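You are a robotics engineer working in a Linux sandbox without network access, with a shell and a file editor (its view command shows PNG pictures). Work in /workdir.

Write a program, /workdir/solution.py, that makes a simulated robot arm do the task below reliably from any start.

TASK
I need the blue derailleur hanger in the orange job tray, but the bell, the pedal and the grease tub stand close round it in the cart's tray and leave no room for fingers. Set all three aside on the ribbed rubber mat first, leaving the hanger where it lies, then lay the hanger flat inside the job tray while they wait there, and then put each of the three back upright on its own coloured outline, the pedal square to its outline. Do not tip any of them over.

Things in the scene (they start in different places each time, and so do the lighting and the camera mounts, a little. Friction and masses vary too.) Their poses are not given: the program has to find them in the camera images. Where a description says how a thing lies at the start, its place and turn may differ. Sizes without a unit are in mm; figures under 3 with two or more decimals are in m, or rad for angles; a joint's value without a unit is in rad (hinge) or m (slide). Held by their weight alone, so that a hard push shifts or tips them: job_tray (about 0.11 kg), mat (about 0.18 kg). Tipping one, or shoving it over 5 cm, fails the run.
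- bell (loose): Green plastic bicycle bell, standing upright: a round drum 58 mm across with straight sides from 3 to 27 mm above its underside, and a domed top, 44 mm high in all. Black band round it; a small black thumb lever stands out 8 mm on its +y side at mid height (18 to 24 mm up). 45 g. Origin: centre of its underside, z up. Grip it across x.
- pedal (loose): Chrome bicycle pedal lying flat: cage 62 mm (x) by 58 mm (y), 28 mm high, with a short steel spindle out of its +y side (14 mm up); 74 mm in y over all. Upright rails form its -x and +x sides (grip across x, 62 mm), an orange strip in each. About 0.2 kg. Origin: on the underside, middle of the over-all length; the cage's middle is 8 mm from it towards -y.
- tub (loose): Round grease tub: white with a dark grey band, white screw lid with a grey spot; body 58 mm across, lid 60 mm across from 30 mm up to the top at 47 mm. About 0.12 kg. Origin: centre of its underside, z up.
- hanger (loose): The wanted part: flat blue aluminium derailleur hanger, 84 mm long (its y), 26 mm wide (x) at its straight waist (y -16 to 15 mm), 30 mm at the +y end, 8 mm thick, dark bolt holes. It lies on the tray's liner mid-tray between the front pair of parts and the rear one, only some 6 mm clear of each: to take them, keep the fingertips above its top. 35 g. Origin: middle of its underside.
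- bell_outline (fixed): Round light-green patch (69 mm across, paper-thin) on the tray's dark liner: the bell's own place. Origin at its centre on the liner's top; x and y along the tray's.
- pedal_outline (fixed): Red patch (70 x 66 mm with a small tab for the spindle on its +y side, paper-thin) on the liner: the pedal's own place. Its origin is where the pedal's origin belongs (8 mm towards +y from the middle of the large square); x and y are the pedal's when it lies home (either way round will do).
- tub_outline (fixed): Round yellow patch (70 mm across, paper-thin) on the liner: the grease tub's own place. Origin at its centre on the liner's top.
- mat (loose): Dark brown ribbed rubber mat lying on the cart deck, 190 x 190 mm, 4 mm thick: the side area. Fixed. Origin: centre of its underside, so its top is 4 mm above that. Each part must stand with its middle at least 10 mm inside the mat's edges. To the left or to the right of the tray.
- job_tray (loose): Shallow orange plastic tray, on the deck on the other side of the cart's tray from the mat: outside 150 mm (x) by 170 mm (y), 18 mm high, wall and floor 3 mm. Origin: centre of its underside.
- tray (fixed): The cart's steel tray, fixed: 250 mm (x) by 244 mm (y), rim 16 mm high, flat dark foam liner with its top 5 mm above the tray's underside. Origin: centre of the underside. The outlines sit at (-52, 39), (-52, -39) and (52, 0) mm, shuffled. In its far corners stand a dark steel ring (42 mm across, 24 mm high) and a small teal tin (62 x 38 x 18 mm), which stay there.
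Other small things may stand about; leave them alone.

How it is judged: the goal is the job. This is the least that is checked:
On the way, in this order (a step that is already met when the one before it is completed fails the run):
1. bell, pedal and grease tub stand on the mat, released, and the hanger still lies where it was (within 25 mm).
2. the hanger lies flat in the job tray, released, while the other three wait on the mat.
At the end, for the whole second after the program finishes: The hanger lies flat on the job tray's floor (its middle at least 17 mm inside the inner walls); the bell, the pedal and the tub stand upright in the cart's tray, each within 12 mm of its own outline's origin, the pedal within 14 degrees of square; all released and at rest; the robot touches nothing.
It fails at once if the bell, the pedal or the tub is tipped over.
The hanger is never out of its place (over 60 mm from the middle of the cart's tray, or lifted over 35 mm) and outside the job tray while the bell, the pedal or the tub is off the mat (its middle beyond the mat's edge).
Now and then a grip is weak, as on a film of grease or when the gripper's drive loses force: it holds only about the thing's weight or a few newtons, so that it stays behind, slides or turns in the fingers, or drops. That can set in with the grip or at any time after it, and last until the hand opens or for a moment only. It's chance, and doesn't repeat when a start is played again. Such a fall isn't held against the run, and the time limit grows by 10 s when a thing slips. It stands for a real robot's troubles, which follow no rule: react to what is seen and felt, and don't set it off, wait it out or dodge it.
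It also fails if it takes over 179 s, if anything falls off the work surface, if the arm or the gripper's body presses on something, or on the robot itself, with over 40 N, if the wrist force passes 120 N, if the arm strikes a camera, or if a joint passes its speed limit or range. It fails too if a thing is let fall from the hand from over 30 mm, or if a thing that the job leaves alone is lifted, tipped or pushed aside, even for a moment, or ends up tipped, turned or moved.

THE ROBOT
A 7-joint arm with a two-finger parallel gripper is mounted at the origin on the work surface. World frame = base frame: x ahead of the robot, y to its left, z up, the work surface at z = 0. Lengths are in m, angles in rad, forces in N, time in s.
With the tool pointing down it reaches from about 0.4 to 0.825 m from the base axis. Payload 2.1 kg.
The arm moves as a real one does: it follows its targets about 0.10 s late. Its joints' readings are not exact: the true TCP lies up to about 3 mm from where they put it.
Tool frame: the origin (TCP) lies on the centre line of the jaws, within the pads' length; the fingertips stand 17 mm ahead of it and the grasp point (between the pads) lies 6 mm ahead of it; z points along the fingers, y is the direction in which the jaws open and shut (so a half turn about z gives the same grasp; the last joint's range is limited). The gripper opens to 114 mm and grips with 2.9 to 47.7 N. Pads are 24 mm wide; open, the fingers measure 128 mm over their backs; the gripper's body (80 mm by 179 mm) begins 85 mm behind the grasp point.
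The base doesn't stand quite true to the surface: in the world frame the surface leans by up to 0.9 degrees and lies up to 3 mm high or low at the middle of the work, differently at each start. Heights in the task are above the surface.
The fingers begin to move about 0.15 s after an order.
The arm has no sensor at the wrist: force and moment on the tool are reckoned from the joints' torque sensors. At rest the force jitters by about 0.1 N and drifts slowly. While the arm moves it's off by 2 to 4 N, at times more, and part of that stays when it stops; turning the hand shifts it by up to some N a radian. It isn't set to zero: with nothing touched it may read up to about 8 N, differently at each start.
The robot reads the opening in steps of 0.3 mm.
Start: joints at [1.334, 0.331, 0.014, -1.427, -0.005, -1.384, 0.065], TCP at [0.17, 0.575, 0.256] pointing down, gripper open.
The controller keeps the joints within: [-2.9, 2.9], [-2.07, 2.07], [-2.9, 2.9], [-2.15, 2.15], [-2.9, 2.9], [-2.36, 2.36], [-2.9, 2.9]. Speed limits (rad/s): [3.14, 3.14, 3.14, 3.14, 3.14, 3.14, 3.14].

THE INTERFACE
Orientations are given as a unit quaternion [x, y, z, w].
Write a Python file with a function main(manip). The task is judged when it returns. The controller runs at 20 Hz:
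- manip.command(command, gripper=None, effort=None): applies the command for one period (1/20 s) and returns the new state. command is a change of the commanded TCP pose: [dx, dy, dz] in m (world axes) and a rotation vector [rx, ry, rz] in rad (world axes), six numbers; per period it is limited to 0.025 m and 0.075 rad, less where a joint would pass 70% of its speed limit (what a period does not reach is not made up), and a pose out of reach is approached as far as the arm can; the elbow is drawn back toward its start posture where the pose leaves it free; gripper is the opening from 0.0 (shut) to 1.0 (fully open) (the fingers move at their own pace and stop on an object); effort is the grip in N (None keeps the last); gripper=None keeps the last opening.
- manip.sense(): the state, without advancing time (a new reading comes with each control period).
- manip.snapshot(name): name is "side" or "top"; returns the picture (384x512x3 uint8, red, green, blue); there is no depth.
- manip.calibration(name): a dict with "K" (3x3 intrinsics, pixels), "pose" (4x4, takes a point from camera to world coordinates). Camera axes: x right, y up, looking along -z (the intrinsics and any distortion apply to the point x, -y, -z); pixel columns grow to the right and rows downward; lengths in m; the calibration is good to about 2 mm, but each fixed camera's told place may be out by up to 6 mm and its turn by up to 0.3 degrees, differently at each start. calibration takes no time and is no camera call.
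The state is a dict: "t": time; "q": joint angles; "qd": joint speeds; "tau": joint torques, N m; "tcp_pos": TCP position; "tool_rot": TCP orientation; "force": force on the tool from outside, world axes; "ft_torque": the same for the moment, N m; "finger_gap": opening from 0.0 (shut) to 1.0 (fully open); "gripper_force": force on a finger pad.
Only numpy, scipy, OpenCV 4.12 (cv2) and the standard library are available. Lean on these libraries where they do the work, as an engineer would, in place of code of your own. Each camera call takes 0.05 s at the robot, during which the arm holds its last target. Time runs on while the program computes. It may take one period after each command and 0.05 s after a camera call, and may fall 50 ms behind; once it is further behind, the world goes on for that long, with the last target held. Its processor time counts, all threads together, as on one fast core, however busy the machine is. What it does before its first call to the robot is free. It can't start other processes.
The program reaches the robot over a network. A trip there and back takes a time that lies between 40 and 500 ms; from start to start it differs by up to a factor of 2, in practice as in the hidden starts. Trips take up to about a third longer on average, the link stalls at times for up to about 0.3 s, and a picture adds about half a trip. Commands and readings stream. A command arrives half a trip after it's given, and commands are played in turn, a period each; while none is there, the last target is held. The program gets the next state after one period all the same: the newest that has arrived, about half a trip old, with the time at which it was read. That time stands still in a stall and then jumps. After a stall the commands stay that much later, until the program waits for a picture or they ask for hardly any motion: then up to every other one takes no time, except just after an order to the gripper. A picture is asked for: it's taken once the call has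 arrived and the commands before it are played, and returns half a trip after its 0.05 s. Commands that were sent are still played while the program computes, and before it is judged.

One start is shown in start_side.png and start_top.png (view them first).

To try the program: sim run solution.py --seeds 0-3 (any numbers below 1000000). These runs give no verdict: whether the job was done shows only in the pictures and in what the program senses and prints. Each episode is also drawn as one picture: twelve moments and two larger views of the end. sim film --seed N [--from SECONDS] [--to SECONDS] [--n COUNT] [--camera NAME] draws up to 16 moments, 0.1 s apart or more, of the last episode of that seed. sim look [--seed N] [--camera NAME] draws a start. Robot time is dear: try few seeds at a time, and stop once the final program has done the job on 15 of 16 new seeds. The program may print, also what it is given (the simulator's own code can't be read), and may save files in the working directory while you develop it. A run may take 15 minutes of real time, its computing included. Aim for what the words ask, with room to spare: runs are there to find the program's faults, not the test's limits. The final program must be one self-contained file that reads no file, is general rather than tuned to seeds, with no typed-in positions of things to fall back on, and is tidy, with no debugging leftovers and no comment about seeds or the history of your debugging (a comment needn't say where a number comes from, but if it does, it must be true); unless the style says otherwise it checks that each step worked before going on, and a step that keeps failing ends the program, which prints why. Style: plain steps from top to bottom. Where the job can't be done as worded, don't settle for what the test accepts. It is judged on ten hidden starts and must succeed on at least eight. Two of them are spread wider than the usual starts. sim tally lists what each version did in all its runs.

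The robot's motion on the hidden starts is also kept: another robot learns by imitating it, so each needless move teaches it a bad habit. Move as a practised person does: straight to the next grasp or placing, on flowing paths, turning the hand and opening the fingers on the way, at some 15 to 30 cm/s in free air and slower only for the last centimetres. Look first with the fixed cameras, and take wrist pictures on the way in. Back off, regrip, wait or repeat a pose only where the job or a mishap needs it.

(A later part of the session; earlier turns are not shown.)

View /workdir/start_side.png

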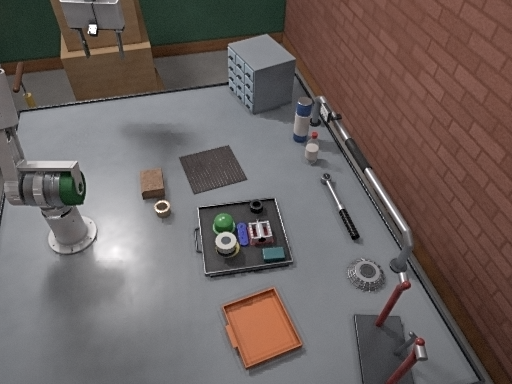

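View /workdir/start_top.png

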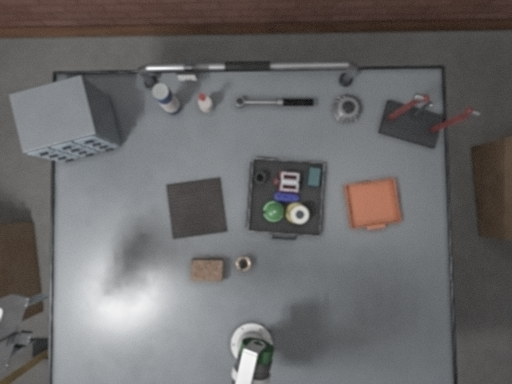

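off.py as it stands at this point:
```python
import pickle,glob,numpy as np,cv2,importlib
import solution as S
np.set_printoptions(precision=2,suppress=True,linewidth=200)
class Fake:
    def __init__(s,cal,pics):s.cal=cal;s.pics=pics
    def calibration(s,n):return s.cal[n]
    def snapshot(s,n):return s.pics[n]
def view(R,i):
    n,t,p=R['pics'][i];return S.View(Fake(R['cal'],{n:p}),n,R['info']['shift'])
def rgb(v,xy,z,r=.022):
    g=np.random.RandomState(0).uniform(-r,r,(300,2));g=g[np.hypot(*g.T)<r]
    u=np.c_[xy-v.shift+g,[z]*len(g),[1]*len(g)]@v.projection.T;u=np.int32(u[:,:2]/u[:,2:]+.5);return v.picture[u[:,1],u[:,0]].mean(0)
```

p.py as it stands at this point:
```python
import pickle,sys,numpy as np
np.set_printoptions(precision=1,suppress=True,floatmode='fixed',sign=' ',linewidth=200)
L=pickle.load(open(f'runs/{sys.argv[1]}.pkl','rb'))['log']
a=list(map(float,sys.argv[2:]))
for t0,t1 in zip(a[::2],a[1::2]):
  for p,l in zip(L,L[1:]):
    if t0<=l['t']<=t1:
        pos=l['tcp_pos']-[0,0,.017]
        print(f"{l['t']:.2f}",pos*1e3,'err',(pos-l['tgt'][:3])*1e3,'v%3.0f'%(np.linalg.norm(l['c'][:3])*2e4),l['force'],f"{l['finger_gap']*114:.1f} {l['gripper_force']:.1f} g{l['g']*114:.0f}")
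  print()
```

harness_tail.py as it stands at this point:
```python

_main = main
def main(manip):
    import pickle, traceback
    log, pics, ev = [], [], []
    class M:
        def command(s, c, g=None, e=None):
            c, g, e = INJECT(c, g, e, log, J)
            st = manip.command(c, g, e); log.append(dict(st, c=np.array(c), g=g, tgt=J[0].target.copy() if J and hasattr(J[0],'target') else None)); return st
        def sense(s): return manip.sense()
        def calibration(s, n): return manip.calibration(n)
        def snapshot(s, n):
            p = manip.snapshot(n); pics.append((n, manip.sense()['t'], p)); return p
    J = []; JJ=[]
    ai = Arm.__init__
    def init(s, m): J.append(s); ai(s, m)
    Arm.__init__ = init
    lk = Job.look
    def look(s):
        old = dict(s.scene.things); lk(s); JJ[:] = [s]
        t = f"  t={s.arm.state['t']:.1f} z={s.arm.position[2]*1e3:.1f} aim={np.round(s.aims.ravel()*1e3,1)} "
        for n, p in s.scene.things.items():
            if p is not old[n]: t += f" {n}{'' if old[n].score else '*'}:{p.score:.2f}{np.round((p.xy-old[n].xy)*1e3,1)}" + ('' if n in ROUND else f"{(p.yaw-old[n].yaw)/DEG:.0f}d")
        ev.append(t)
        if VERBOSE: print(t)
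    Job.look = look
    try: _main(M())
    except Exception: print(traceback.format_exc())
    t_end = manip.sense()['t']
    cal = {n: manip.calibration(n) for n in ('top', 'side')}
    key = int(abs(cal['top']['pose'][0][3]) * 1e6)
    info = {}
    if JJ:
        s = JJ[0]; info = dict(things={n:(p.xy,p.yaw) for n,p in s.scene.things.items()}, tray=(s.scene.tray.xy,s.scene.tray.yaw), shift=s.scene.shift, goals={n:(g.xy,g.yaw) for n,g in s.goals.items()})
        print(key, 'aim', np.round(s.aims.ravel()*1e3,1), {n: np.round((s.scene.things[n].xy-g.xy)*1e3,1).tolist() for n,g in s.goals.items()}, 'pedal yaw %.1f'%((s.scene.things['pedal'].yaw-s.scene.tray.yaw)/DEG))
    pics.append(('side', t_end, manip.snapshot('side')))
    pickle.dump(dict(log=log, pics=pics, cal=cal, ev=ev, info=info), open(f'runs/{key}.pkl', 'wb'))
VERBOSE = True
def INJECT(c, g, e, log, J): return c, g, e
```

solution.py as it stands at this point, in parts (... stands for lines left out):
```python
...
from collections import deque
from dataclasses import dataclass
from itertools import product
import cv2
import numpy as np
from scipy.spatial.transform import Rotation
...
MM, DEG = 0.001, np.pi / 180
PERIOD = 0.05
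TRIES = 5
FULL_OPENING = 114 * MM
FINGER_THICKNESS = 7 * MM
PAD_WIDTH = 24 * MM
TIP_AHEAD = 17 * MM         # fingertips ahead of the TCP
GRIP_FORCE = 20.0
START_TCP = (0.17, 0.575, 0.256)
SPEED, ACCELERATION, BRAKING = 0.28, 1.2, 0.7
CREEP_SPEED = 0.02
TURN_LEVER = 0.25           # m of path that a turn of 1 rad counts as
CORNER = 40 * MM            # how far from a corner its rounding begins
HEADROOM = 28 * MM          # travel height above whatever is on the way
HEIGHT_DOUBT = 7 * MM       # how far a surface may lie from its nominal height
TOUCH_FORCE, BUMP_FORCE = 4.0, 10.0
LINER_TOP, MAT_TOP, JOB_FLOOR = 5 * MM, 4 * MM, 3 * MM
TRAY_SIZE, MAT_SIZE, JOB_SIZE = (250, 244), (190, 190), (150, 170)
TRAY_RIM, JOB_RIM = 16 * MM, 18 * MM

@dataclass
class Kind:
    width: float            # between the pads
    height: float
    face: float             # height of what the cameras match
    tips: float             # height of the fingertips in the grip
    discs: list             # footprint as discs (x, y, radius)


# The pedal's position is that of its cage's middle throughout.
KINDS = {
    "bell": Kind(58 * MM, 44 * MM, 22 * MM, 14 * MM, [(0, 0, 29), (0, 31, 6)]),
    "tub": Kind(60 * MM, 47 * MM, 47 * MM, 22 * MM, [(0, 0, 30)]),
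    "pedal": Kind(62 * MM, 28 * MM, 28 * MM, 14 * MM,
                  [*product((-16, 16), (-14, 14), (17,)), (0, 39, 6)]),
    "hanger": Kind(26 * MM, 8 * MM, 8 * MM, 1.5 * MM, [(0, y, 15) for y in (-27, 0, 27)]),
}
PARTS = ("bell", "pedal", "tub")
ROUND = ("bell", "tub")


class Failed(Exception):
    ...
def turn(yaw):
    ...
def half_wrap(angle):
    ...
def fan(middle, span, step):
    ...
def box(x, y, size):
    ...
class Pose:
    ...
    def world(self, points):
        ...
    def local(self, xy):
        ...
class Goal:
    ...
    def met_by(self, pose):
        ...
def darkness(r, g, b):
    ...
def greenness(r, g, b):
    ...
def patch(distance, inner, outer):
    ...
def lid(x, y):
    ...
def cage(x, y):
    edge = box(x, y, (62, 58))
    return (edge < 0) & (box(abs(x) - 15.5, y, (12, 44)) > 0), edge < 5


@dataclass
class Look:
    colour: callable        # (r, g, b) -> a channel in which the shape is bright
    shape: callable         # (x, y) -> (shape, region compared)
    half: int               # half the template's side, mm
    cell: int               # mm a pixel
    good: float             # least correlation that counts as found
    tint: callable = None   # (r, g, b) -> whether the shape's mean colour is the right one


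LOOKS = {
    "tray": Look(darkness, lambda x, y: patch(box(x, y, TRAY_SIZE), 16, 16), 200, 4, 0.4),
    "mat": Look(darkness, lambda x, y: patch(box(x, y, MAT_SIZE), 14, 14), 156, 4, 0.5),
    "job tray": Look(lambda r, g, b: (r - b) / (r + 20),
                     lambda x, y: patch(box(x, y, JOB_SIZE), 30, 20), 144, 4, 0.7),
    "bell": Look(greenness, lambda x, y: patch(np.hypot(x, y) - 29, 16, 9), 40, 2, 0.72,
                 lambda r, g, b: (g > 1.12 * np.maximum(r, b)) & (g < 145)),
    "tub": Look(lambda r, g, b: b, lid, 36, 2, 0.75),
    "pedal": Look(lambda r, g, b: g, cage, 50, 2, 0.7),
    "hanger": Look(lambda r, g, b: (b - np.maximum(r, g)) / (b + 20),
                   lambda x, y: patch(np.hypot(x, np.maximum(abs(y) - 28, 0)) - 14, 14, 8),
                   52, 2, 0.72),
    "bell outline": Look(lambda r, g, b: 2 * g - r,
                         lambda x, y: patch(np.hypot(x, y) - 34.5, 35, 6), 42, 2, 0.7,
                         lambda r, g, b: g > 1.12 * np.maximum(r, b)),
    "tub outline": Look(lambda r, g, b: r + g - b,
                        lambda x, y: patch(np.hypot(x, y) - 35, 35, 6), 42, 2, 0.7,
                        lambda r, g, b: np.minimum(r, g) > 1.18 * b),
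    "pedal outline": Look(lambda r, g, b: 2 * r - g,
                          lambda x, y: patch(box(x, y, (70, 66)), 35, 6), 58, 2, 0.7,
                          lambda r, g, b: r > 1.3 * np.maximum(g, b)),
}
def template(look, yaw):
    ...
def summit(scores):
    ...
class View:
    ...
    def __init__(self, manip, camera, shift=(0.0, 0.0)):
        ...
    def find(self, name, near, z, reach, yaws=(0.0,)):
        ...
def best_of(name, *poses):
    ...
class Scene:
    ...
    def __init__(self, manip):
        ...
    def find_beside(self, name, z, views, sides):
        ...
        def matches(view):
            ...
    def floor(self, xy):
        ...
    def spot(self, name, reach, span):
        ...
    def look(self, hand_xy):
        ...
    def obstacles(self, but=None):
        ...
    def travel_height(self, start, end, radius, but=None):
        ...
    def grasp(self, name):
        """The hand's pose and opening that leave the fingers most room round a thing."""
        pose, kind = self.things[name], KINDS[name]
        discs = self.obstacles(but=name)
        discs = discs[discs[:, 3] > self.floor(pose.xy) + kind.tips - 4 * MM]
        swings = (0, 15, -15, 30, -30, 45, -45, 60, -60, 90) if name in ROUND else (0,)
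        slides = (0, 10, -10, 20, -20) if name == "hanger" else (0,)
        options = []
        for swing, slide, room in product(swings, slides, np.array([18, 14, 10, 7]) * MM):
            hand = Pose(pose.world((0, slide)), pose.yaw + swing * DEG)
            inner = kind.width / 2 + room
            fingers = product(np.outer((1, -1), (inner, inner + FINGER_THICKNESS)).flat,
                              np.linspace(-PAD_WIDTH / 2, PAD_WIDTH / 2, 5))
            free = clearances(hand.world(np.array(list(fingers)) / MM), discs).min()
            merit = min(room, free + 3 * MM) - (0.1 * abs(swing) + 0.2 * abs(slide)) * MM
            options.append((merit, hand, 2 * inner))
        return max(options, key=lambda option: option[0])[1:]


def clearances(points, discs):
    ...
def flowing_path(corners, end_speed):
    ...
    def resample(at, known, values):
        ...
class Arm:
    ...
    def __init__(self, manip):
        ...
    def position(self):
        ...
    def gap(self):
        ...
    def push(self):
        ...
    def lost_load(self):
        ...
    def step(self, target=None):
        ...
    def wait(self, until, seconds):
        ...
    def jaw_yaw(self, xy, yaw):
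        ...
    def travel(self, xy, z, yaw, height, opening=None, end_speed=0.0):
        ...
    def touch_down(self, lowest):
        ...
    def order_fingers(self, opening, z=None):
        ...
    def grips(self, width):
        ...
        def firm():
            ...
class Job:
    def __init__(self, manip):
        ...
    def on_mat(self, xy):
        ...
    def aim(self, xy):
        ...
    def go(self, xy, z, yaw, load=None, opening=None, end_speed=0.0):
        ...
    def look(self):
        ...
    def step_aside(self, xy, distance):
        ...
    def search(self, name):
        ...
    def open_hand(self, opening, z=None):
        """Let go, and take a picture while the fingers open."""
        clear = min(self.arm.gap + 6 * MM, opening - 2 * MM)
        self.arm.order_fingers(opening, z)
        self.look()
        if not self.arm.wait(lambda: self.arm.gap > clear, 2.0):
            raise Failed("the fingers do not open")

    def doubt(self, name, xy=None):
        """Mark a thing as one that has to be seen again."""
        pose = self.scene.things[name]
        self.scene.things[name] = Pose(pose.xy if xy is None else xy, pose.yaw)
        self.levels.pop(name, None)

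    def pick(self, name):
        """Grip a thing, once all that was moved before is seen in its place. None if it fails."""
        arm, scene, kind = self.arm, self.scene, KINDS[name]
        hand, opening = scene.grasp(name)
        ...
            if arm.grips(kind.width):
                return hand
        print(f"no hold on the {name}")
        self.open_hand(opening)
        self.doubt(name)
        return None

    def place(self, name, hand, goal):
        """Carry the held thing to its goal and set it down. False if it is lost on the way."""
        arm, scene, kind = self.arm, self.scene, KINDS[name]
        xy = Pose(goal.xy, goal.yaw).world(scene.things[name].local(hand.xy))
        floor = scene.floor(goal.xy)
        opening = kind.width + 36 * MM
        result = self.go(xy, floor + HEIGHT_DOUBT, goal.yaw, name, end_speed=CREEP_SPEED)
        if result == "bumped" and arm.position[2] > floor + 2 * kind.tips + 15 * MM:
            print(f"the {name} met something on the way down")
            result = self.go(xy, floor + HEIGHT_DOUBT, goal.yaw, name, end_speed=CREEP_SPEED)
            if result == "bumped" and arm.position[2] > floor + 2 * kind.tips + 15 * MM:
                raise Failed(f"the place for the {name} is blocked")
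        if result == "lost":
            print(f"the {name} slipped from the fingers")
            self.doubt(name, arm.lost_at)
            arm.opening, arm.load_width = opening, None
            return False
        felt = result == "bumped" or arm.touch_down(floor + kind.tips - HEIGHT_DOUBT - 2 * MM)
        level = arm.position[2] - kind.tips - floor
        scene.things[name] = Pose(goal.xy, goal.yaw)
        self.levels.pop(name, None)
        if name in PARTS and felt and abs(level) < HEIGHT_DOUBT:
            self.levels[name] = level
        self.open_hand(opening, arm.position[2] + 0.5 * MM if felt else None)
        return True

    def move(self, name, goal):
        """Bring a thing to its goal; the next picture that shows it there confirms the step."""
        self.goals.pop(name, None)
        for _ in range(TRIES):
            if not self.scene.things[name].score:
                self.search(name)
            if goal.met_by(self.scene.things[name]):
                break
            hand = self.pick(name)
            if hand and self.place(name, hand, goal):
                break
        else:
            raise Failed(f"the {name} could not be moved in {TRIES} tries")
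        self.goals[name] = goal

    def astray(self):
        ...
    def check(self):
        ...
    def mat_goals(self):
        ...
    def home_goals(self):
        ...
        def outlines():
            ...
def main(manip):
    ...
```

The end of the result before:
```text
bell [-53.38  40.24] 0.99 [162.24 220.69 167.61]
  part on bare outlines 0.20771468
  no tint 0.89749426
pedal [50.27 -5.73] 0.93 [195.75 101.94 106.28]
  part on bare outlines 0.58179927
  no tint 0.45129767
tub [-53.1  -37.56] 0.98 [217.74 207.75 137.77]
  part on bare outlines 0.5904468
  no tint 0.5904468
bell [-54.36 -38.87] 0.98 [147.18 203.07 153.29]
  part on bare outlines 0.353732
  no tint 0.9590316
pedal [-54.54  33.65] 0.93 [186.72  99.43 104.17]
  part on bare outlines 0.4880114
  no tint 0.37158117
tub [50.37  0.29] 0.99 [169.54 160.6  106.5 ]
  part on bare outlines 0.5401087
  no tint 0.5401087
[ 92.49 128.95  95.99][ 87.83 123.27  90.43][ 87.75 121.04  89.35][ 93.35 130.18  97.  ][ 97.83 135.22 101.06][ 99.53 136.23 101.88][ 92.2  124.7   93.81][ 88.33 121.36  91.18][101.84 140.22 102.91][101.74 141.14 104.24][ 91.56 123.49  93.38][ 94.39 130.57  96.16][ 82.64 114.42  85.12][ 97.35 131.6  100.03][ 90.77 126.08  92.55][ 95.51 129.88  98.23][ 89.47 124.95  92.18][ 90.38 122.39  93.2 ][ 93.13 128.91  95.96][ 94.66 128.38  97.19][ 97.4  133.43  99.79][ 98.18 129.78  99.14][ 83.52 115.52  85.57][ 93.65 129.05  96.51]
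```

```bash
cd /workdir; python3 - <<'E'
s=open('solution.py').read()
def rep(a,b):
    global s
    assert s.count(a)==1,a
    s=s.replace(a,b)
rep("(g < 145)),","(g < 165)),   # its outline is paler")
rep('''    discs: list             # footprint as discs (x, y, radius)


# The pedal's position is that of its cage's middle throughout.
''','''    discs: list             # footprint as discs (x, y, radius), mm
    holds: tuple = (0,)     # places along its y where it may be gripped, mm


''')
rep("[*product((-16, 16), (-14, 14), (17,)), (0, 39, 6)]),","[*product((-16, 16), (-22, 6), (17,)), (0, 31, 6)], (-7,)),")
rep('''1.5 * MM, [(0, y, 15) for y in (-27, 0, 27)]),''','''1.5 * MM,
                   [(0, y, 15) for y in (-27, 0, 27)], (0, 10, -10, 20, -20)),''')
rep('''        slides = (0, 10, -10, 20, -20) if name == "hanger" else (0,)
''','')
rep("product(swings, slides,","product(swings, kind.holds,")
rep('''    edge = box(x, y, (62, 58))
    return (edge < 0) & (box(abs(x) - 15.5, y, (12, 44)) > 0), edge < 5
''','''    edge = box(x, y + 8, (62, 58))
    return (edge < 0) & (box(abs(x) - 15.5, y + 8, (12, 44)) > 0), edge < 5


def tabbed_square(x, y):
    return patch(np.minimum(box(x, y + 8, (70, 66)), box(x, y - 31, (16, 16))), 35, 6)
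''')
rep("cage, 50, 2","cage, 56, 2")
rep('''2 * r - g,
                          lambda x, y: patch(box(x, y, (70, 66)), 35, 6), 58, 2, 0.7,''','''2 * r - g, tabbed_square, 62, 2, 0.7,''')
a=s.index("    def place(self");b=s.index("    def move(self")
s=s[:a]+'''    def place(self, name, hand, goal):
        """Carry the held thing to its goal and set it down. False if it is lost on the way."""
        arm, scene, kind = self.arm, self.scene, KINDS[name]
        pose = scene.things[name]
        jaws = arm.jaw_yaw(goal.xy, goal.yaw)
        half_turns = round((pose.yaw + jaws - arm.target[3] - goal.yaw) / np.pi)
        end = Pose(goal.xy, goal.yaw + np.pi * (half_turns % 2) * (name not in ROUND))
        floor = scene.floor(goal.xy)
        opening = kind.width + 36 * MM
        for _ in range(2):
            result = self.go(end.world(pose.local(hand.xy)), floor + HEIGHT_DOUBT, jaws, name,
                             end_speed=CREEP_SPEED)
            # A thing that has slid or turned in the fingers lands early, but not this early.
            if result != "bumped" or arm.position[2] < floor + kind.tips + 28 * MM:
                break
            print(f"the {name} met something on the way down")
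        else:
            raise Failed(f"the place for the {name} is blocked")
        if result == "lost":
            print(f"the {name} slipped from the fingers")
            self.doubt(name, Pose(arm.lost_at, pose.yaw))
            arm.order_fingers(opening)
            return False
        felt = result == "bumped" or arm.touch_down(floor + kind.tips - HEIGHT_DOUBT - 2 * MM)
        level = arm.position[2] - kind.tips - floor
        self.doubt(name, end)
        if name in PARTS and felt and abs(level) < HEIGHT_DOUBT:
            self.levels[name] = level
        self.open_hand(opening, arm.position[2] + 0.5 * MM if felt else None)
        return True

'''+s[b:]
rep('''    def doubt(self, name, xy=None):
        """Mark a thing as one that has to be seen again."""
        pose = self.scene.things[name]
        self.scene.things[name] = Pose(pose.xy if xy is None else xy, pose.yaw)
''','''    def doubt(self, name, guess=None):
        """Mark a thing as one that has to be seen again."""
        guess = guess or self.scene.things[name]
        self.scene.things[name] = Pose(guess.xy, guess.yaw)
''')
open('solution.py','w').write(s)
E
python3 - <<'E'
import pickle,numpy as np
L=pickle.load(open('/workdir/runs/447366.pkl','rb'))['log']
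for l in L[5::80]: print(np.round(l['q'],2), np.round(l['tgt'][3]-np.arctan2(l['tgt'][1],l['tgt'][0]),2))
E
cat > ends.py <<'E'
from off import *
import sys,os,re
keys=re.findall(r'^\s+(\d+) aim',open(sys.argv[1]).read(),re.M);out=[]
for k in keys:
    R=pickle.load(open(f'runs/{k}.pkl','rb'));I=R['info'];col=[]
    for i,c,h,z in((-2,I['tray'][0],.11,.02),(-1,I['tray'][0],.12,.02),(-2,I['things']['hanger'][0],.11,.01)):
        v=view(R,i);st=2*h/250;x,y=c-v.shift
        H=v.projection@np.array([[st,0,x-h],[0,-st,y+h],[0,0,z],[0,0,1]])
        col.append(cv2.warpPerspective(R['pics'][i][2],H,(250,250),flags=cv2.INTER_CUBIC|cv2.WARP_INVERSE_MAP))
    im=np.vstack(col);cv2.putText(im,k,(3,15),0,.5,(255,255,0));out.append(im)
while len(out)>8 and len(out)%8:out.append(out[0]*0)
cv2.imwrite('m.png',np.vstack([np.hstack(out[i:i+8]) for i in range(0,len(out),8)])[...,::-1])
E
cat solution.py harness_tail.py > dev.py; sim run dev.py --seeds 1-4 > r.log; cat r.log; python3 ends.py r.log
```

View /workdir/m.png

```text
[ 1.33  0.32  0.01 -1.45 -0.   -1.37  0.06] -1.54
[ 0.2   0.33 -0.55 -1.91  0.21 -0.96 -1.93] 0.32
[ 0.08  0.43 -0.08 -1.81  0.04 -0.9  -1.47] -0.07
[-0.07  0.22 -0.02 -1.95  0.01 -0.97 -1.56] 0.01
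[-0.33  0.29 -0.12 -1.87  0.04 -0.97 -1.96] 0.38
[ 0.6   0.4   0.07 -1.89 -0.04 -0.84 -0.7 ] -0.76
[-0.21  0.29 -0.19 -1.93  0.07 -0.93 -1.96] 0.35
[-0.44  0.56 -0.09 -1.6   0.06 -0.98 -2.08] 0.53
[-0.47  0.37 -0.13 -1.75  0.06 -1.02 -2.15] 0.64
[-0.18  0.2  -0.11 -1.95  0.03 -0.98 -1.77] 0.29
seed 1: ran (40.4 s, 0.23 s of it while the program computed)
  peaks (forces smoothed over 0.04 s; joint_speed as a share of its limit): {'wrist_N': 15.59, 'joint_speed': 0.28}
  printed:
      t=3.2 z=24.3 aim=[0. 0. 0. 0.] 
      t=6.0 z=17.2 aim=[0. 0. 0. 0.]  tub:0.92[-0.   0.2] pedal:0.92[-0.2  0.3]-1d hanger:0.89[0.6 0.1]-1d
      t=8.3 z=24.1 aim=[0.6 0.  0.9 1.8]  bell*:0.85[-1.5 -3. ]
      t=11.0 z=18.2 aim=[0.6 0.  0.9 1.8]  tub:0.90[0.2 0.2] hanger:0.85[-6.2 -3.3]3d
      t=13.2 z=33.9 aim=[1.6 0.  2.4 3.1]  bell:0.86[-0.3  0.3] pedal*:0.92[-2.4 -2.1]-1d
      t=15.9 z=26.0 aim=[1.6 0.  2.4 3.1]  hanger:0.85[0.5 4.1]1d
      t=18.4 z=5.3 aim=[1.4 0.  2.  2.9]  bell:0.85[ 0.2 -0.3] tub*:0.97[0.5 0.3] pedal:0.92[0.1 0.1]0d
      t=21.2 z=3.8 aim=[1.4 0.  2.  2.9]  bell:0.85[-0.  -0.1] tub:0.97[ 0. -0.] pedal:0.92[ 0. -0.]-0d
      t=24.4 z=30.4 aim=[1.4 0.  2.  2.9]  hanger*:0.96[-15.7   1.7]-1d
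      t=27.1 z=26.4 aim=[1.4 0.  2.  2.9]  bell:0.86[-0.1  0.6] pedal:0.92[-0. -0.]-0d hanger:0.96[-0.  -0.2]-0d
      t=29.3 z=22.4 aim=[2.  0.1 2.  2.9]  tub*:0.92[-1.6  0.8] hanger:0.97[0.1 0.3]-0d
      t=32.0 z=18.9 aim=[2.  0.1 2.  2.9]  bell:0.85[ 0.1 -0.5] hanger:0.97[-0.2 -0.5]0d
      t=34.3 z=22.3 aim=[3.2 0.2 2.  2.9]  tub:0.93[ 0.1 -0. ] pedal*:0.89[-3.3  1.7]1d hanger:0.96[0.3 0.5]-0d
      t=37.1 z=17.7 aim=[3.2 0.2 2.  2.9]  hanger:0.97[-0.2 -0.2]0d
      t=38.8 z=99.1 aim=[3.1 0.2 2.  2.9]  bell*:0.90[ 0.5 -2. ] tub:0.94[-0.  -0.1] pedal:0.93[-0.  -0.3]-1d hanger:0.96[ 0.1 -0. ]-0d
    done: the hanger is in the job tray and the three parts are on their outlines
    460973 aim [3.1 0.2 2.  2.9] {'hanger': [-15.6, 1.7], 'tub': [-1.5, 0.7], 'pedal': [-3.3, 1.4], 'bell': [0.5, -2.0]} pedal yaw -0.0
seed 2: ran (41.33 s, 0.23 s of it while the program computed)
  peaks (forces smoothed over 0.04 s; joint_speed as a share of its limit): {'wrist_N': 14.08, 'joint_speed': 0.23}
  printed:
      t=3.1 z=31.3 aim=[0. 0. 0. 0.] 
      t=5.7 z=28.4 aim=[0. 0. 0. 0.]  bell:0.90[-0.  -0.1] pedal:0.91[0.1 0. ]1d hanger:0.89[-0.1 -1.4]-0d
      t=8.2 z=23.5 aim=[-2.7 -0.1 -4.  -1. ]  tub*:0.94[6.7 1.6]
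      t=11.0 z=21.1 aim=[-2.7 -0.1 -4.  -1. ]  bell:0.89[-0.1 -0.2] hanger:0.86[-2.5  1.8]0d
      t=13.3 z=24.6 aim=[-4.  -0.2 -5.9 -0.1]  tub:0.95[0. 0.] pedal*:0.82[ 3.2 -1.4]-1d
      t=15.9 z=21.1 aim=[-4.  -0.2 -5.9 -0.1]  hanger:0.87[ 0.1 -1.8]1d
      t=18.5 z=5.7 aim=[-4.1 -0.2 -6.  -2. ]  bell*:0.88[0.2 3.1] tub:0.96[0.  0.1] pedal:0.86[ 0.1 -0.2]1d
      t=21.3 z=0.5 aim=[-4.1 -0.2 -6.  -2. ]  bell:0.87[-0.1 -0.8] tub:0.96[0. 0.] pedal:0.87[-0.1  0.2]-0d
      t=24.6 z=24.6 aim=[-4.1 -0.2 -6.  -2. ]  hanger*:0.96[13.1  0.3]-1d
      t=27.3 z=18.1 aim=[-4.1 -0.2 -6.  -2. ]  tub:0.96[-0. -0.] pedal:0.86[ 0.  -0.2]0d hanger:0.97[-0.3  0.2]1d
      t=29.7 z=24.5 aim=[-3.7 -0.2 -6.  -2. ]  bell*:0.88[-0.9  0.6] hanger:0.96[ 0.4 -0.7]-1d
      t=32.6 z=18.4 aim=[-3.7 -0.2 -6.  -2. ]  tub:0.96[0. 0.] hanger:0.97[ 0.2 -0.2]-0d
      t=35.1 z=31.6 aim=[-3.8 -0.2 -6.  -2. ]  bell:0.90[ 0.2 -0.3] pedal*:0.90[0.4 1.6]0d hanger:0.97[-0.3  0.5]0d
      t=38.1 z=25.5 aim=[-3.8 -0.2 -6.  -2. ]  hanger:0.97[-0. -0.]-0d
      t=39.8 z=99.3 aim=[-4.2 -0.2 -6.  -2. ]  bell:0.90[-0.2  0.1] tub*:0.91[ 0.9 -0.4] pedal:0.91[ 0.  -0.2]-0d hanger:0.97[ 0.1 -0.1]0d
    done: the hanger is in the job tray and the three parts are on their outlines
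    441128 aim [-4.2 -0.2 -6.  -2. ] {'hanger': [13.2, -0.0], 'bell': [-0.9, 0.4], 'pedal': [0.4, 1.4], 'tub': [0.9, -0.4]} pedal yaw -0.0
seed 3: ran (40.68 s, 0.23 s of it while the program computed)
  peaks (forces smoothed over 0.04 s; joint_speed as a share of its limit): {'wrist_N': 13.46, 'joint_speed': 0.25}
  printed:
      t=3.4 z=24.8 aim=[0. 0. 0. 0.] 
      t=6.1 z=16.0 aim=[0. 0. 0. 0.]  bell:0.86[0.1 0.2] tub:0.96[0.  0.1] hanger:0.88[1.5 0.1]5d
      t=8.4 z=22.7 aim=[ 0.  -0.   0.  -1.6]  pedal*:0.89[-0.1  2.7]-1d
      t=11.2 z=16.5 aim=[ 0.  -0.   0.  -1.6]  tub:0.96[-0.1 -0.1] hanger:0.85[-1.5  0.6]0d
      t=13.5 z=31.6 aim=[ 0.1 -0.   0.1 -1.3]  bell*:0.88[-0.1 -0.5] pedal:0.90[ 0.1 -0. ]0d
      t=16.2 z=24.4 aim=[ 0.1 -0.   0.1 -1.3]  hanger:0.84[ 0.6 -3.5]-2d
      t=18.7 z=4.7 aim=[ 0.1 -0.   0.1 -2. ]  bell:0.89[ 0. -0.] tub*:0.96[-0.1  1.1] pedal:0.89[0. 0.]-0d
      t=21.5 z=4.4 aim=[ 0.1 -0.   0.1 -2. ]  bell:0.88[-0.  -0.1] tub:0.97[-0.  -0.1] pedal:0.90[0. 0.]0d
      t=24.7 z=28.8 aim=[ 0.1 -0.   0.1 -2. ]  hanger*:0.96[11.2  6.9]-3d
      t=27.4 z=25.8 aim=[ 0.1 -0.   0.1 -2. ]  bell:0.89[0.1 0.2] pedal:0.90[-0. -0.]-0d hanger:0.97[-0.1  0.2]-0d
      t=29.7 z=19.9 aim=[-0.  -0.   0.1 -2. ]  tub*:0.95[ 0.3 -1. ] hanger:0.97[0. 0.]-0d
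      t=32.4 z=17.9 aim=[-0.  -0.   0.1 -2. ]  pedal:0.89[ 0. -0.]0d hanger:0.97[-0.1  0.1]-0d
      t=34.8 z=20.3 aim=[ 0.8  0.   0.1 -2. ]  bell*:0.88[-1.9 -1.8] tub:0.96[0.1 0.1] hanger:0.97[ 0.  -0.2]0d
      t=37.5 z=17.8 aim=[ 0.8  0.   0.1 -2. ]  hanger:0.97[ 0. -0.]-0d
      t=39.1 z=99.4 aim=[ 0.4  0.   0.1 -2. ]  bell:0.88[-0.   0.1] tub:0.97[-0.  -0.1] pedal*:0.88[ 1.  -1.4]-1d hanger:0.97[0.  0.1]-0d
    done: the hanger is in the job tray and the three parts are on their outlines
    455207 aim [ 0.4  0.   0.1 -2. ] {'hanger': [11.1, 7.0], 'tub': [0.4, -1.0], 'bell': [-1.9, -1.7], 'pedal': [1.0, -1.4]} pedal yaw -1.0
seed 4: ran (41.76 s, 0.21 s of it while the program computed)
  peaks (forces smoothed over 0.04 s; joint_speed as a share of its limit): {'wrist_N': 15.9, 'joint_speed': 0.27}
  printed:
      t=3.5 z=30.7 aim=[0. 0. 0. 0.] 
      t=6.4 z=26.2 aim=[0. 0. 0. 0.]  bell:0.90[ 0.1 -0.3] pedal:0.91[ 0.1 -0.6]1d hanger:0.88[1.6 1.2]2d
      t=8.8 z=23.6 aim=[ 1.9 -0.1  2.8 -1.5]  tub*:0.95[-4.7  2.6]
      t=11.7 z=19.6 aim=[ 1.9 -0.1  2.8 -1.5]  bell:0.87[-1.4  0.4] hanger:0.86[-6.6  0.2]-0d
      t=14.0 z=24.8 aim=[ 3.2 -0.1  4.6 -3.6]  tub:0.96[-0.1  0.1] pedal*:0.89[-2.9  3.5]-2d
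      t=16.8 z=19.1 aim=[ 3.2 -0.1  4.6 -3.6]  hanger:0.86[ 0.3 -0.5]-1d
      t=19.3 z=8.7 aim=[ 2.9 -0.1  4.3 -1.9]  bell*:0.90[ 0.4 -2.8] tub:0.96[-0.  0.] pedal:0.90[ 0.2 -0.1]1d
      t=21.9 z=6.3 aim=[ 2.9 -0.1  4.3 -1.9]  bell:0.90[0.3 0.1] tub:0.96[-0. -0.] pedal:0.91[-0.2  0. ]-0d
      t=25.1 z=24.4 aim=[ 2.9 -0.1  4.3 -1.9]  hanger*:0.95[-15.2  -6.6]-2d
      t=27.9 z=17.9 aim=[ 2.9 -0.1  4.3 -1.9]  tub:0.96[0. 0.] pedal:0.91[ 0. -0.]0d hanger:0.96[-0.2 -0.6]-0d
      t=30.3 z=23.6 aim=[ 2.7 -0.1  4.3 -1.9]  bell*:0.93[ 0.5 -1.5] hanger:0.96[0.3 0.6]0d
      t=33.2 z=18.1 aim=[ 2.7 -0.1  4.3 -1.9]  tub:0.96[-0. -0.] hanger:0.96[-0.1 -0.2]0d
      t=35.6 z=31.5 aim=[ 3.7 -0.2  4.3 -1.9]  bell:0.93[-0.1 -0.1] pedal*:0.90[-2.7 -1.8]-2d hanger:0.96[0.1 0.1]-0d
      t=38.5 z=25.0 aim=[ 3.7 -0.2  4.3 -1.9]  hanger:0.96[-0.1 -0.4]0d
      t=40.2 z=99.1 aim=[ 4.  -0.2  4.3 -1.9]  bell:0.93[0.  0.2] tub*:0.93[-0.9 -0.8] pedal:0.92[ 0.2 -0. ]1d hanger:0.97[0.1 0.3]-0d
    done: the hanger is in the job tray and the three parts are on their outlines
    473661 aim [ 4.  -0.2  4.3 -1.9] {'hanger': [-15.1, -6.7], 'bell': [0.4, -1.4], 'pedal': [-2.5, -1.8], 'tub': [-0.9, -0.8]} pedal yaw -1.1
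seed 1 drawn, picture: /workdir/pics/film_34_1.png
seed 2 drawn, picture: /workdir/pics/film_34_2.png
seed 3 drawn, picture: /workdir/pics/film_34_3.png
seed 4 drawn, picture: /workdir/pics/film_34_4.png
4 run
```

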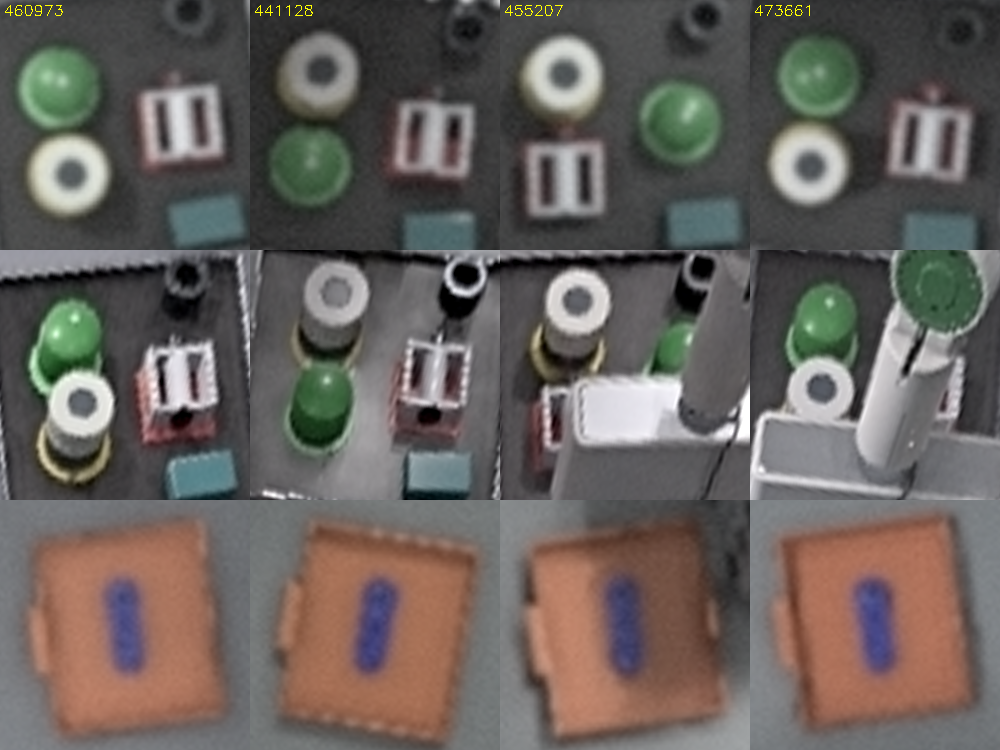

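```bash
cd /workdir; python3 p.py 473661 18.6 19.9 21.3 22.6; python3 - <<'E'
from off import *
R=pickle.load(open('runs/473661.pkl','rb'));print(R['info'])
v=view(R,0);print(v.find('job tray',R['info']['goals']['hanger'][0],.012,.05,S.fan(0,42,6)))
E
sim film --seed 4 --from 21.6 --to 22.7 --n 12 --camera side
```

```text
18.63 [536.3  -7.6  65.2] err [-3.2 -5.6 16.6] v207 [-3.0 -0.4  0.7] 62.0 0.0 g62
18.68 [538.9  -3.5  57.3] err [-0.9 -2.1 19.1] v173 [-4.2 -0.8  0.3] 62.0 0.0 g62
18.73 [541.8  -1.2  47.9] err [  2.1   0.2  18.3] v139 [-1.3 -0.2  1.4] 62.0 0.0 g62
18.78 [541.9  -0.5  38.5] err [  2.1   1.0  15.8] v105 [-2.4 -0.2 -0.7] 62.0 0.0 g62
18.83 [541.5  -0.0  30.1] err [  1.7   1.4  12.6] v 71 [-2.5 -0.4  1.3] 62.0 0.0 g62
18.88 [ 541.1    0.2   23.3] err [ 1.4  1.7  9.4] v 38 [-2.3 -2.3  1.0] 62.0 0.0 g62
18.93 [ 540.8    0.3   18.2] err [ 1.1  1.7  6.2] v 20 [-2.4 -0.4  1.1] 62.0 0.0 g62
18.98 [540.6  -0.0  14.7] err [ 0.9  1.4  3.7] v 20 [-2.0 -1.2 -0.0] 62.0 0.0 g62
19.03 [540.5  -0.4  12.6] err [ 0.7  1.0  2.6] v 20 [-2.1 -2.0  0.3] 62.0 0.0 g62
19.08 [540.4  -0.7  11.3] err [ 0.6  0.7  2.3] v 20 [-2.2 -1.3 -0.5] 62.0 0.0 g62
19.13 [540.4  -1.0  10.1] err [ 0.7  0.5  2.1] v 20 [-2.8 -0.5 -0.5] 62.0 0.0 g62
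19.18 [540.4  -1.2   9.0] err [ 0.7  0.3  2.0] v 20 [-2.0  0.3 -0.4] 62.0 0.0 g62
19.23 [540.4  -1.2   8.8] err [ 0.6  0.3  2.8] v 20 [-1.4  0.7  8.7] 62.0 4.9 g62
19.28 [540.4  -1.1   8.7] err [ 0.6  0.4  3.7] v106 [-1.7  0.7 16.0] 62.0 8.9 g0
19.46 [539.9  -1.1   8.8] err [ 0.2  0.4 -1.5] v  0 [-1.8  0.3  5.3] 60.9 2.3 g0
19.51 [538.5  -0.9   8.7] err [-1.3  0.5 -1.6] v  0 [-2.4  0.6  4.3] 56.6 2.1 g0
19.56 [538.4  -1.0   8.7] err [-1.3  0.4 -1.6] v  0 [-1.8  1.4  4.3] 50.5 2.2 g0
19.61 [538.5  -1.1   8.7] err [-1.3  0.3 -1.6] v  0 [-1.6  1.7  1.8] 43.9 1.1 g0
19.66 [538.3  -1.2   8.7] err [-1.4  0.3 -1.6] v  0 [-2.7  1.4  4.0] 37.3 2.6 g0
19.71 [538.4  -1.2   8.7] err [-1.4  0.2 -1.6] v  0 [-2.2  1.0  2.1] 30.7 1.2 g0
19.76 [538.3  -1.2   8.7] err [-1.5  0.2 -1.6] v  0 [-2.9  1.1  2.4] 25.8 20.1 g0
19.81 [538.3  -1.2   8.7] err [-1.5  0.2 -1.6] v 35 [-3.3  1.1  2.4] 25.8 20.1 g0
19.86 [538.3  -1.2   8.7] err [-1.5  0.2 -3.3] v 85 [-3.3  1.1  2.4] 25.8 20.3 g0

21.31 [ 503.1  294.0   36.1] err [ 0.8 -0.6 13.7] v107 [-1.2 -1.6  0.1] 25.8 20.0 g0
21.36 [ 502.6  296.9   29.4] err [  0.2   2.3  12.4] v 72 [-2.3 -0.2 -1.3] 25.8 20.0 g0
21.41 [ 503.3  298.6   23.3] err [ 0.9  4.0  9.9] v 38 [-0.5 -0.4 -0.0] 25.8 20.0 g0
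21.46 [ 503.8  298.3   18.1] err [ 1.4  3.7  6.6] v 20 [-0.9  0.0 -0.2] 25.8 20.0 g0
21.51 [ 503.5  296.8   14.4] err [ 1.2  2.2  3.9] v 20 [-2.9 -0.1 -0.9] 25.8 20.0 g0
21.56 [ 503.3  295.5   12.1] err [ 0.9  0.8  2.6] v 20 [-2.6 -0.3  0.8] 25.8 20.0 g0
21.61 [ 502.9  294.4   10.7] err [ 0.5 -0.2  2.2] v 20 [-1.7  0.3  0.7] 25.8 20.0 g0
21.66 [ 502.7  293.8    9.5] err [ 0.3 -0.8  2.0] v 20 [-1.4  0.5  1.5] 25.8 20.0 g0
21.71 [ 503.0  293.9    8.4] err [ 0.7 -0.8  1.9] v 20 [-0.6  0.4  2.5] 25.8 20.0 g0
21.76 [ 503.1  294.0    7.3] err [ 0.7 -0.7  1.8] v 20 [-1.8 -1.0  2.1] 25.8 20.0 g0
21.81 [ 503.0  294.1    6.3] err [ 0.7 -0.5  1.8] v 20 [-1.3 -0.7 10.3] 25.8 21.7 g0
21.86 [ 503.1  294.1    6.3] err [ 0.7 -0.5  2.8] v 66 [-2.7 -1.1 11.4] 25.8 21.0 g62
22.03 [ 503.4  294.2    6.3] err [ 1.1 -0.4 -0.6] v  0 [ 0.7 -0.5 10.3] 27.0 4.5 g62
22.08 [ 505.5  294.6    6.4] err [ 3.2 -0.1 -0.4] v  0 [-1.7 -2.6  8.2] 31.3 3.8 g62
22.13 [ 506.9  294.4    6.6] err [ 4.5 -0.3 -0.3] v  0 [-0.3 -1.2  4.8] 37.3 2.5 g62
22.18 [ 506.7  293.8    6.6] err [ 4.4 -0.8 -0.3] v 34 [-0.3 -0.6  5.2] 43.9 2.7 g62
22.23 [ 506.7  293.1    6.6] err [ 4.3 -1.5 -1.9] v 83 [ 0.6  0.3  4.1] 50.5 1.9 g62
22.28 [ 505.1  292.6    6.6] err [ 2.8 -2.0 -6.1] v146 [ 1.3  1.1  1.7] 57.1 1.1 g62
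22.33 [ 501.1  293.2    6.8] err [ -1.2  -1.4 -13.2] v204 [-1.2  0.7 -2.7] 60.3 0.0 g62
22.38 [ 497.3  292.0   10.4] err [ -5.0  -2.6 -19.8] v255 [-1.3 -2.2 -3.1] 61.5 0.0 g62
22.43 [ 497.5  293.1   18.2] err [ -4.9  -1.4 -24.8] v236 [-1.4 -1.4 -3.8] 61.7 0.0 g62
22.48 [ 498.5  294.8   29.1] err [ -3.6   2.1 -25.5] v202 [-1.8 -1.3 -2.0] 62.0 0.0 g62
22.53 [ 500.0  295.8   41.1] err [ -1.5   7.0 -22.8] v183 [-0.0  0.1 -3.0] 62.0 0.0 g62
22.58 [ 499.8  294.0   52.3] err [ -0.7  11.2 -18.5] v192 [-0.9 -2.0 -1.1] 62.0 0.0 g62

{'things': {'bell': (array([0.49, 0.04]), np.float64(-0.10407674264418061)), 'tub': (array([ 0.48, -0.04]), np.float64(-0.10407674264418061)), 'pedal': (array([ 0.59, -0.01]), np.float64(-0.12256934704331791)), 'hanger': (array([0.48, 0.29]), np.float64(0.12800264829799696))}, 'tray': (array([ 0.54, -0.  ]), np.float64(-0.10407674264418061)), 'shift': array([ 0., -0.]), 'goals': {'hanger': (array([0.5 , 0.29]), np.float64(0.15618508831260236)), 'bell': (array([0.49, 0.04]), np.float64(-0.10407674264418061)), 'pedal': (array([ 0.59, -0.01]), np.float64(-0.10407674264418061)), 'tub': (array([ 0.49, -0.04]), np.float64(-0.10407674264418061))}}
Pose(xy=array([0.5 , 0.29]), yaw=np.float64(0.15519615569101775), score=np.float32(0.9340006))
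picture: /workdir/pics/part_0_4.png
```

```bash
cd /workdir; sed -i 's/8 \* MM, 8 \* MM, 1.5 \* MM,/8 * MM, 8 * MM, 3.5 * MM,/; s/arm.position\[2\] + 0.5 \* MM if felt/arm.position[2] + 1.5 * MM if felt/' solution.py; sed -i 's/^VERBOSE = True/VERBOSE = False/' harness_tail.py
cat solution.py harness_tail.py > dev.py; sim run dev.py --seeds 4-9 > r.log; grep -v drawn r.log; python3 ends.py r.log;  python3 p.py 473661 19.0 20.1 21.6 22.4
```

View /workdir/m.png

```text
seed 4: ran (41.85 s, 0.25 s of it while the program computed)
  peaks (forces smoothed over 0.04 s; joint_speed as a share of its limit): {'wrist_N': 15.59, 'joint_speed': 0.27}
  printed:
    done: the hanger is in the job tray and the three parts are on their outlines
    473661 aim [ 4.1 -0.2  4.7 -1.7] {'hanger': [1.8, -3.0], 'bell': [0.3, -1.2], 'pedal': [-2.3, -2.0], 'tub': [-0.7, -1.0]} pedal yaw -1.1
seed 5: ran (40.91 s, 0.26 s of it while the program computed)
  peaks (forces smoothed over 0.04 s; joint_speed as a share of its limit): {'wrist_N': 11.83, 'joint_speed': 0.25}
  printed:
    done: the hanger is in the job tray and the three parts are on their outlines
    450590 aim [ 1.8 -0.2 -0.4 -0.9] {'hanger': [-4.1, 6.0], 'bell': [-1.2, 0.8], 'tub': [-2.6, 2.6], 'pedal': [-1.7, 2.5]} pedal yaw 0.5
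seed 6: ran (40.63 s, 0.23 s of it while the program computed)
  peaks (forces smoothed over 0.04 s; joint_speed as a share of its limit): {'wrist_N': 17.59, 'joint_speed': 0.24}
  printed:
    done: the hanger is in the job tray and the three parts are on their outlines
    454586 aim [ 0.5 -0.   0.2 -0.7] {'hanger': [0.7, 0.2], 'bell': [-0.4, 0.3], 'pedal': [-1.0, 1.8], 'tub': [0.4, 0.7]} pedal yaw -0.2
seed 7: ran (40.09 s, 0.28 s of it while the program computed)
  peaks (forces smoothed over 0.04 s; joint_speed as a share of its limit): {'wrist_N': 16.58, 'joint_speed': 0.25}
  printed:
    done: the hanger is in the job tray and the three parts are on their outlines
    422977 aim [3.1 0.  2.3 0.2] {'hanger': [-2.5, 3.8], 'pedal': [-0.5, 1.3], 'bell': [-3.3, -1.5], 'tub': [0.0, 0.3]} pedal yaw -0.5
seed 8: ran (41.48 s, 0.29 s of it while the program computed)
  peaks (forces smoothed over 0.04 s; joint_speed as a share of its limit): {'wrist_N': 15.71, 'joint_speed': 0.29}
  printed:
    done: the hanger is in the job tray and the three parts are on their outlines
    452686 aim [ 3.   0.1  1.  -0.7] {'hanger': [-3.5, -2.4], 'bell': [-1.0, 3.0], 'pedal': [-3.9, 3.7], 'tub': [-1.3, 1.3]} pedal yaw -0.5
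seed 9: ran (41.09 s, 0.24 s of it while the program computed)
  peaks (forces smoothed over 0.04 s; joint_speed as a share of its limit): {'wrist_N': 16.74, 'joint_speed': 0.28}
  printed:
    done: the hanger is in the job tray and the three parts are on their outlines
    473138 aim [ 2.1  0.2  2.4 -0.3] {'hanger': [1.2, -0.9], 'bell': [0.5, -2.1], 'tub': [-0.9, -1.3], 'pedal': [-0.8, -2.9]} pedal yaw -0.7
6 run
19.02 [540.5  -0.1  15.0] err [ 0.8  1.4  4.0] v 20 [-1.9 -1.5 -0.0] 62.0 0.0 g62
19.07 [540.2  -0.5  12.9] err [ 0.4  1.0  2.9] v 20 [-2.4 -0.7 -0.1] 62.0 0.0 g62
19.12 [539.9  -0.8  11.5] err [ 0.1  0.7  2.5] v 20 [-2.6 -0.6 -0.7] 62.0 0.0 g62
19.18 [540.0  -1.1  10.3] err [ 0.3  0.4  2.3] v 20 [-1.5  0.6 -0.7] 62.0 0.0 g62
19.23 [540.2  -1.2   9.1] err [ 0.4  0.2  2.1] v 20 [-2.2 -0.1 -0.0] 62.0 0.0 g62
19.27 [540.1  -1.3   8.7] err [ 0.4  0.2  2.7] v 20 [-2.2  0.8 11.3] 62.0 6.6 g62
19.32 [540.1  -1.2   8.6] err [ 0.4  0.3  3.6] v145 [-2.9  0.4 16.0] 62.0 8.9 g0
19.50 [539.7  -1.1   9.1] err [-0.1  0.4 -3.1] v  0 [-1.8 -0.1  0.3] 61.2 0.0 g0
19.55 [538.9  -1.1   9.1] err [-0.8  0.4 -3.1] v  0 [-1.3  0.6 -0.2] 56.6 0.0 g0
19.60 [538.4  -1.1   9.1] err [-1.4  0.4 -3.1] v  0 [-1.5  0.9 -0.7] 50.5 0.0 g0
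19.65 [538.2  -1.2   9.1] err [-1.6  0.3 -3.1] v  0 [-1.5  1.3 -0.9] 43.9 0.0 g0
19.70 [538.2  -1.2   9.4] err [-1.6  0.3 -2.9] v  0 [-1.4  0.6 -0.6] 37.3 0.0 g0
19.75 [538.1  -1.2   9.6] err [-1.7  0.3 -2.6] v  0 [-1.8  0.9 -0.6] 30.7 0.0 g0
19.80 [538.3  -1.2   9.9] err [-1.4  0.2 -2.3] v  0 [-2.5  1.0 -1.3] 25.8 20.0 g0
19.85 [538.6  -1.2  10.2] err [-1.2  0.3 -2.0] v 35 [-2.7  0.3 -1.1] 25.8 20.0 g0
19.90 [538.8  -1.2  10.6] err [-0.9  0.3 -3.4] v 85 [-2.9  1.5 -0.7] 25.8 20.0 g0
19.95 [538.9  -1.2  11.6] err [-0.9  0.3 -6.6] v149 [-3.1  2.3 -2.2] 25.8 20.0 g0
20.00 [538.7  -1.2  14.2] err [ -1.0   0.2 -11.5] v168 [-2.0 -1.2 -4.2] 25.8 20.0 g0
20.05 [538.6  -1.4  19.4] err [ -0.9  -2.0 -14.5] v155 [-2.2 -1.9 -4.0] 25.8 20.0 g0
20.10 [538.8  -1.8  26.8] err [ -0.2  -6.7 -13.5] v174 [-2.6 -0.1 -3.3] 25.8 20.0 g0

21.60 [ 503.5  295.5   14.2] err [ 0.9  0.8  2.7] v 20 [-1.2 -0.0  0.5] 25.8 20.0 g0
21.65 [ 503.1  294.4   12.7] err [ 0.5 -0.3  2.2] v 20 [-1.2  0.8  1.8] 25.8 20.0 g0
21.70 [ 503.1  293.9   11.5] err [ 0.5 -0.7  2.0] v 20 [-0.7 -0.0  2.2] 25.8 20.0 g0
21.75 [ 503.4  293.9   10.4] err [ 0.8 -0.7  1.9] v 20 [-1.4 -0.7  1.9] 25.8 20.0 g0
21.80 [ 503.4  294.0    9.4] err [ 0.8 -0.6  1.9] v 20 [-1.0 -0.8  2.0] 25.8 20.0 g0
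21.85 [ 503.3  294.2    8.3] err [ 0.7 -0.4  1.8] v 20 [-1.7 -0.5  1.1] 25.8 20.0 g0
21.90 [ 503.3  294.3    7.4] err [ 0.7 -0.3  1.9] v 20 [-2.0 -1.6  5.6] 25.8 20.0 g0
21.95 [ 503.3  294.4    7.3] err [ 0.7 -0.3  2.8] v 88 [-3.2 -2.3 11.4] 25.8 20.0 g62
22.12 [ 503.3  294.5    7.0] err [ 0.7 -0.1 -1.9] v  0 [-1.1 -1.7  1.7] 26.7 0.0 g62
22.18 [ 502.9  294.7    6.9] err [ 0.3  0.0 -2.0] v  0 [-1.6 -1.9  0.5] 31.3 0.0 g62
22.23 [ 502.7  294.7    6.8] err [ 0.1  0.1 -2.1] v  0 [-0.6 -0.9  0.3] 37.3 0.0 g62
22.27 [ 502.4  294.7    7.1] err [-0.2  0.1 -1.8] v 34 [-0.5 -0.4  0.8] 43.9 0.0 g62
22.32 [ 502.0  294.9    6.8] err [-0.6  0.3 -3.8] v 82 [-0.7  0.2 -0.8] 50.5 0.0 g62
22.38 [ 501.6  294.7    7.2] err [-1.0  0.1 -7.5] v145 [-0.4  0.1 -0.1] 57.1 0.0 g62
```

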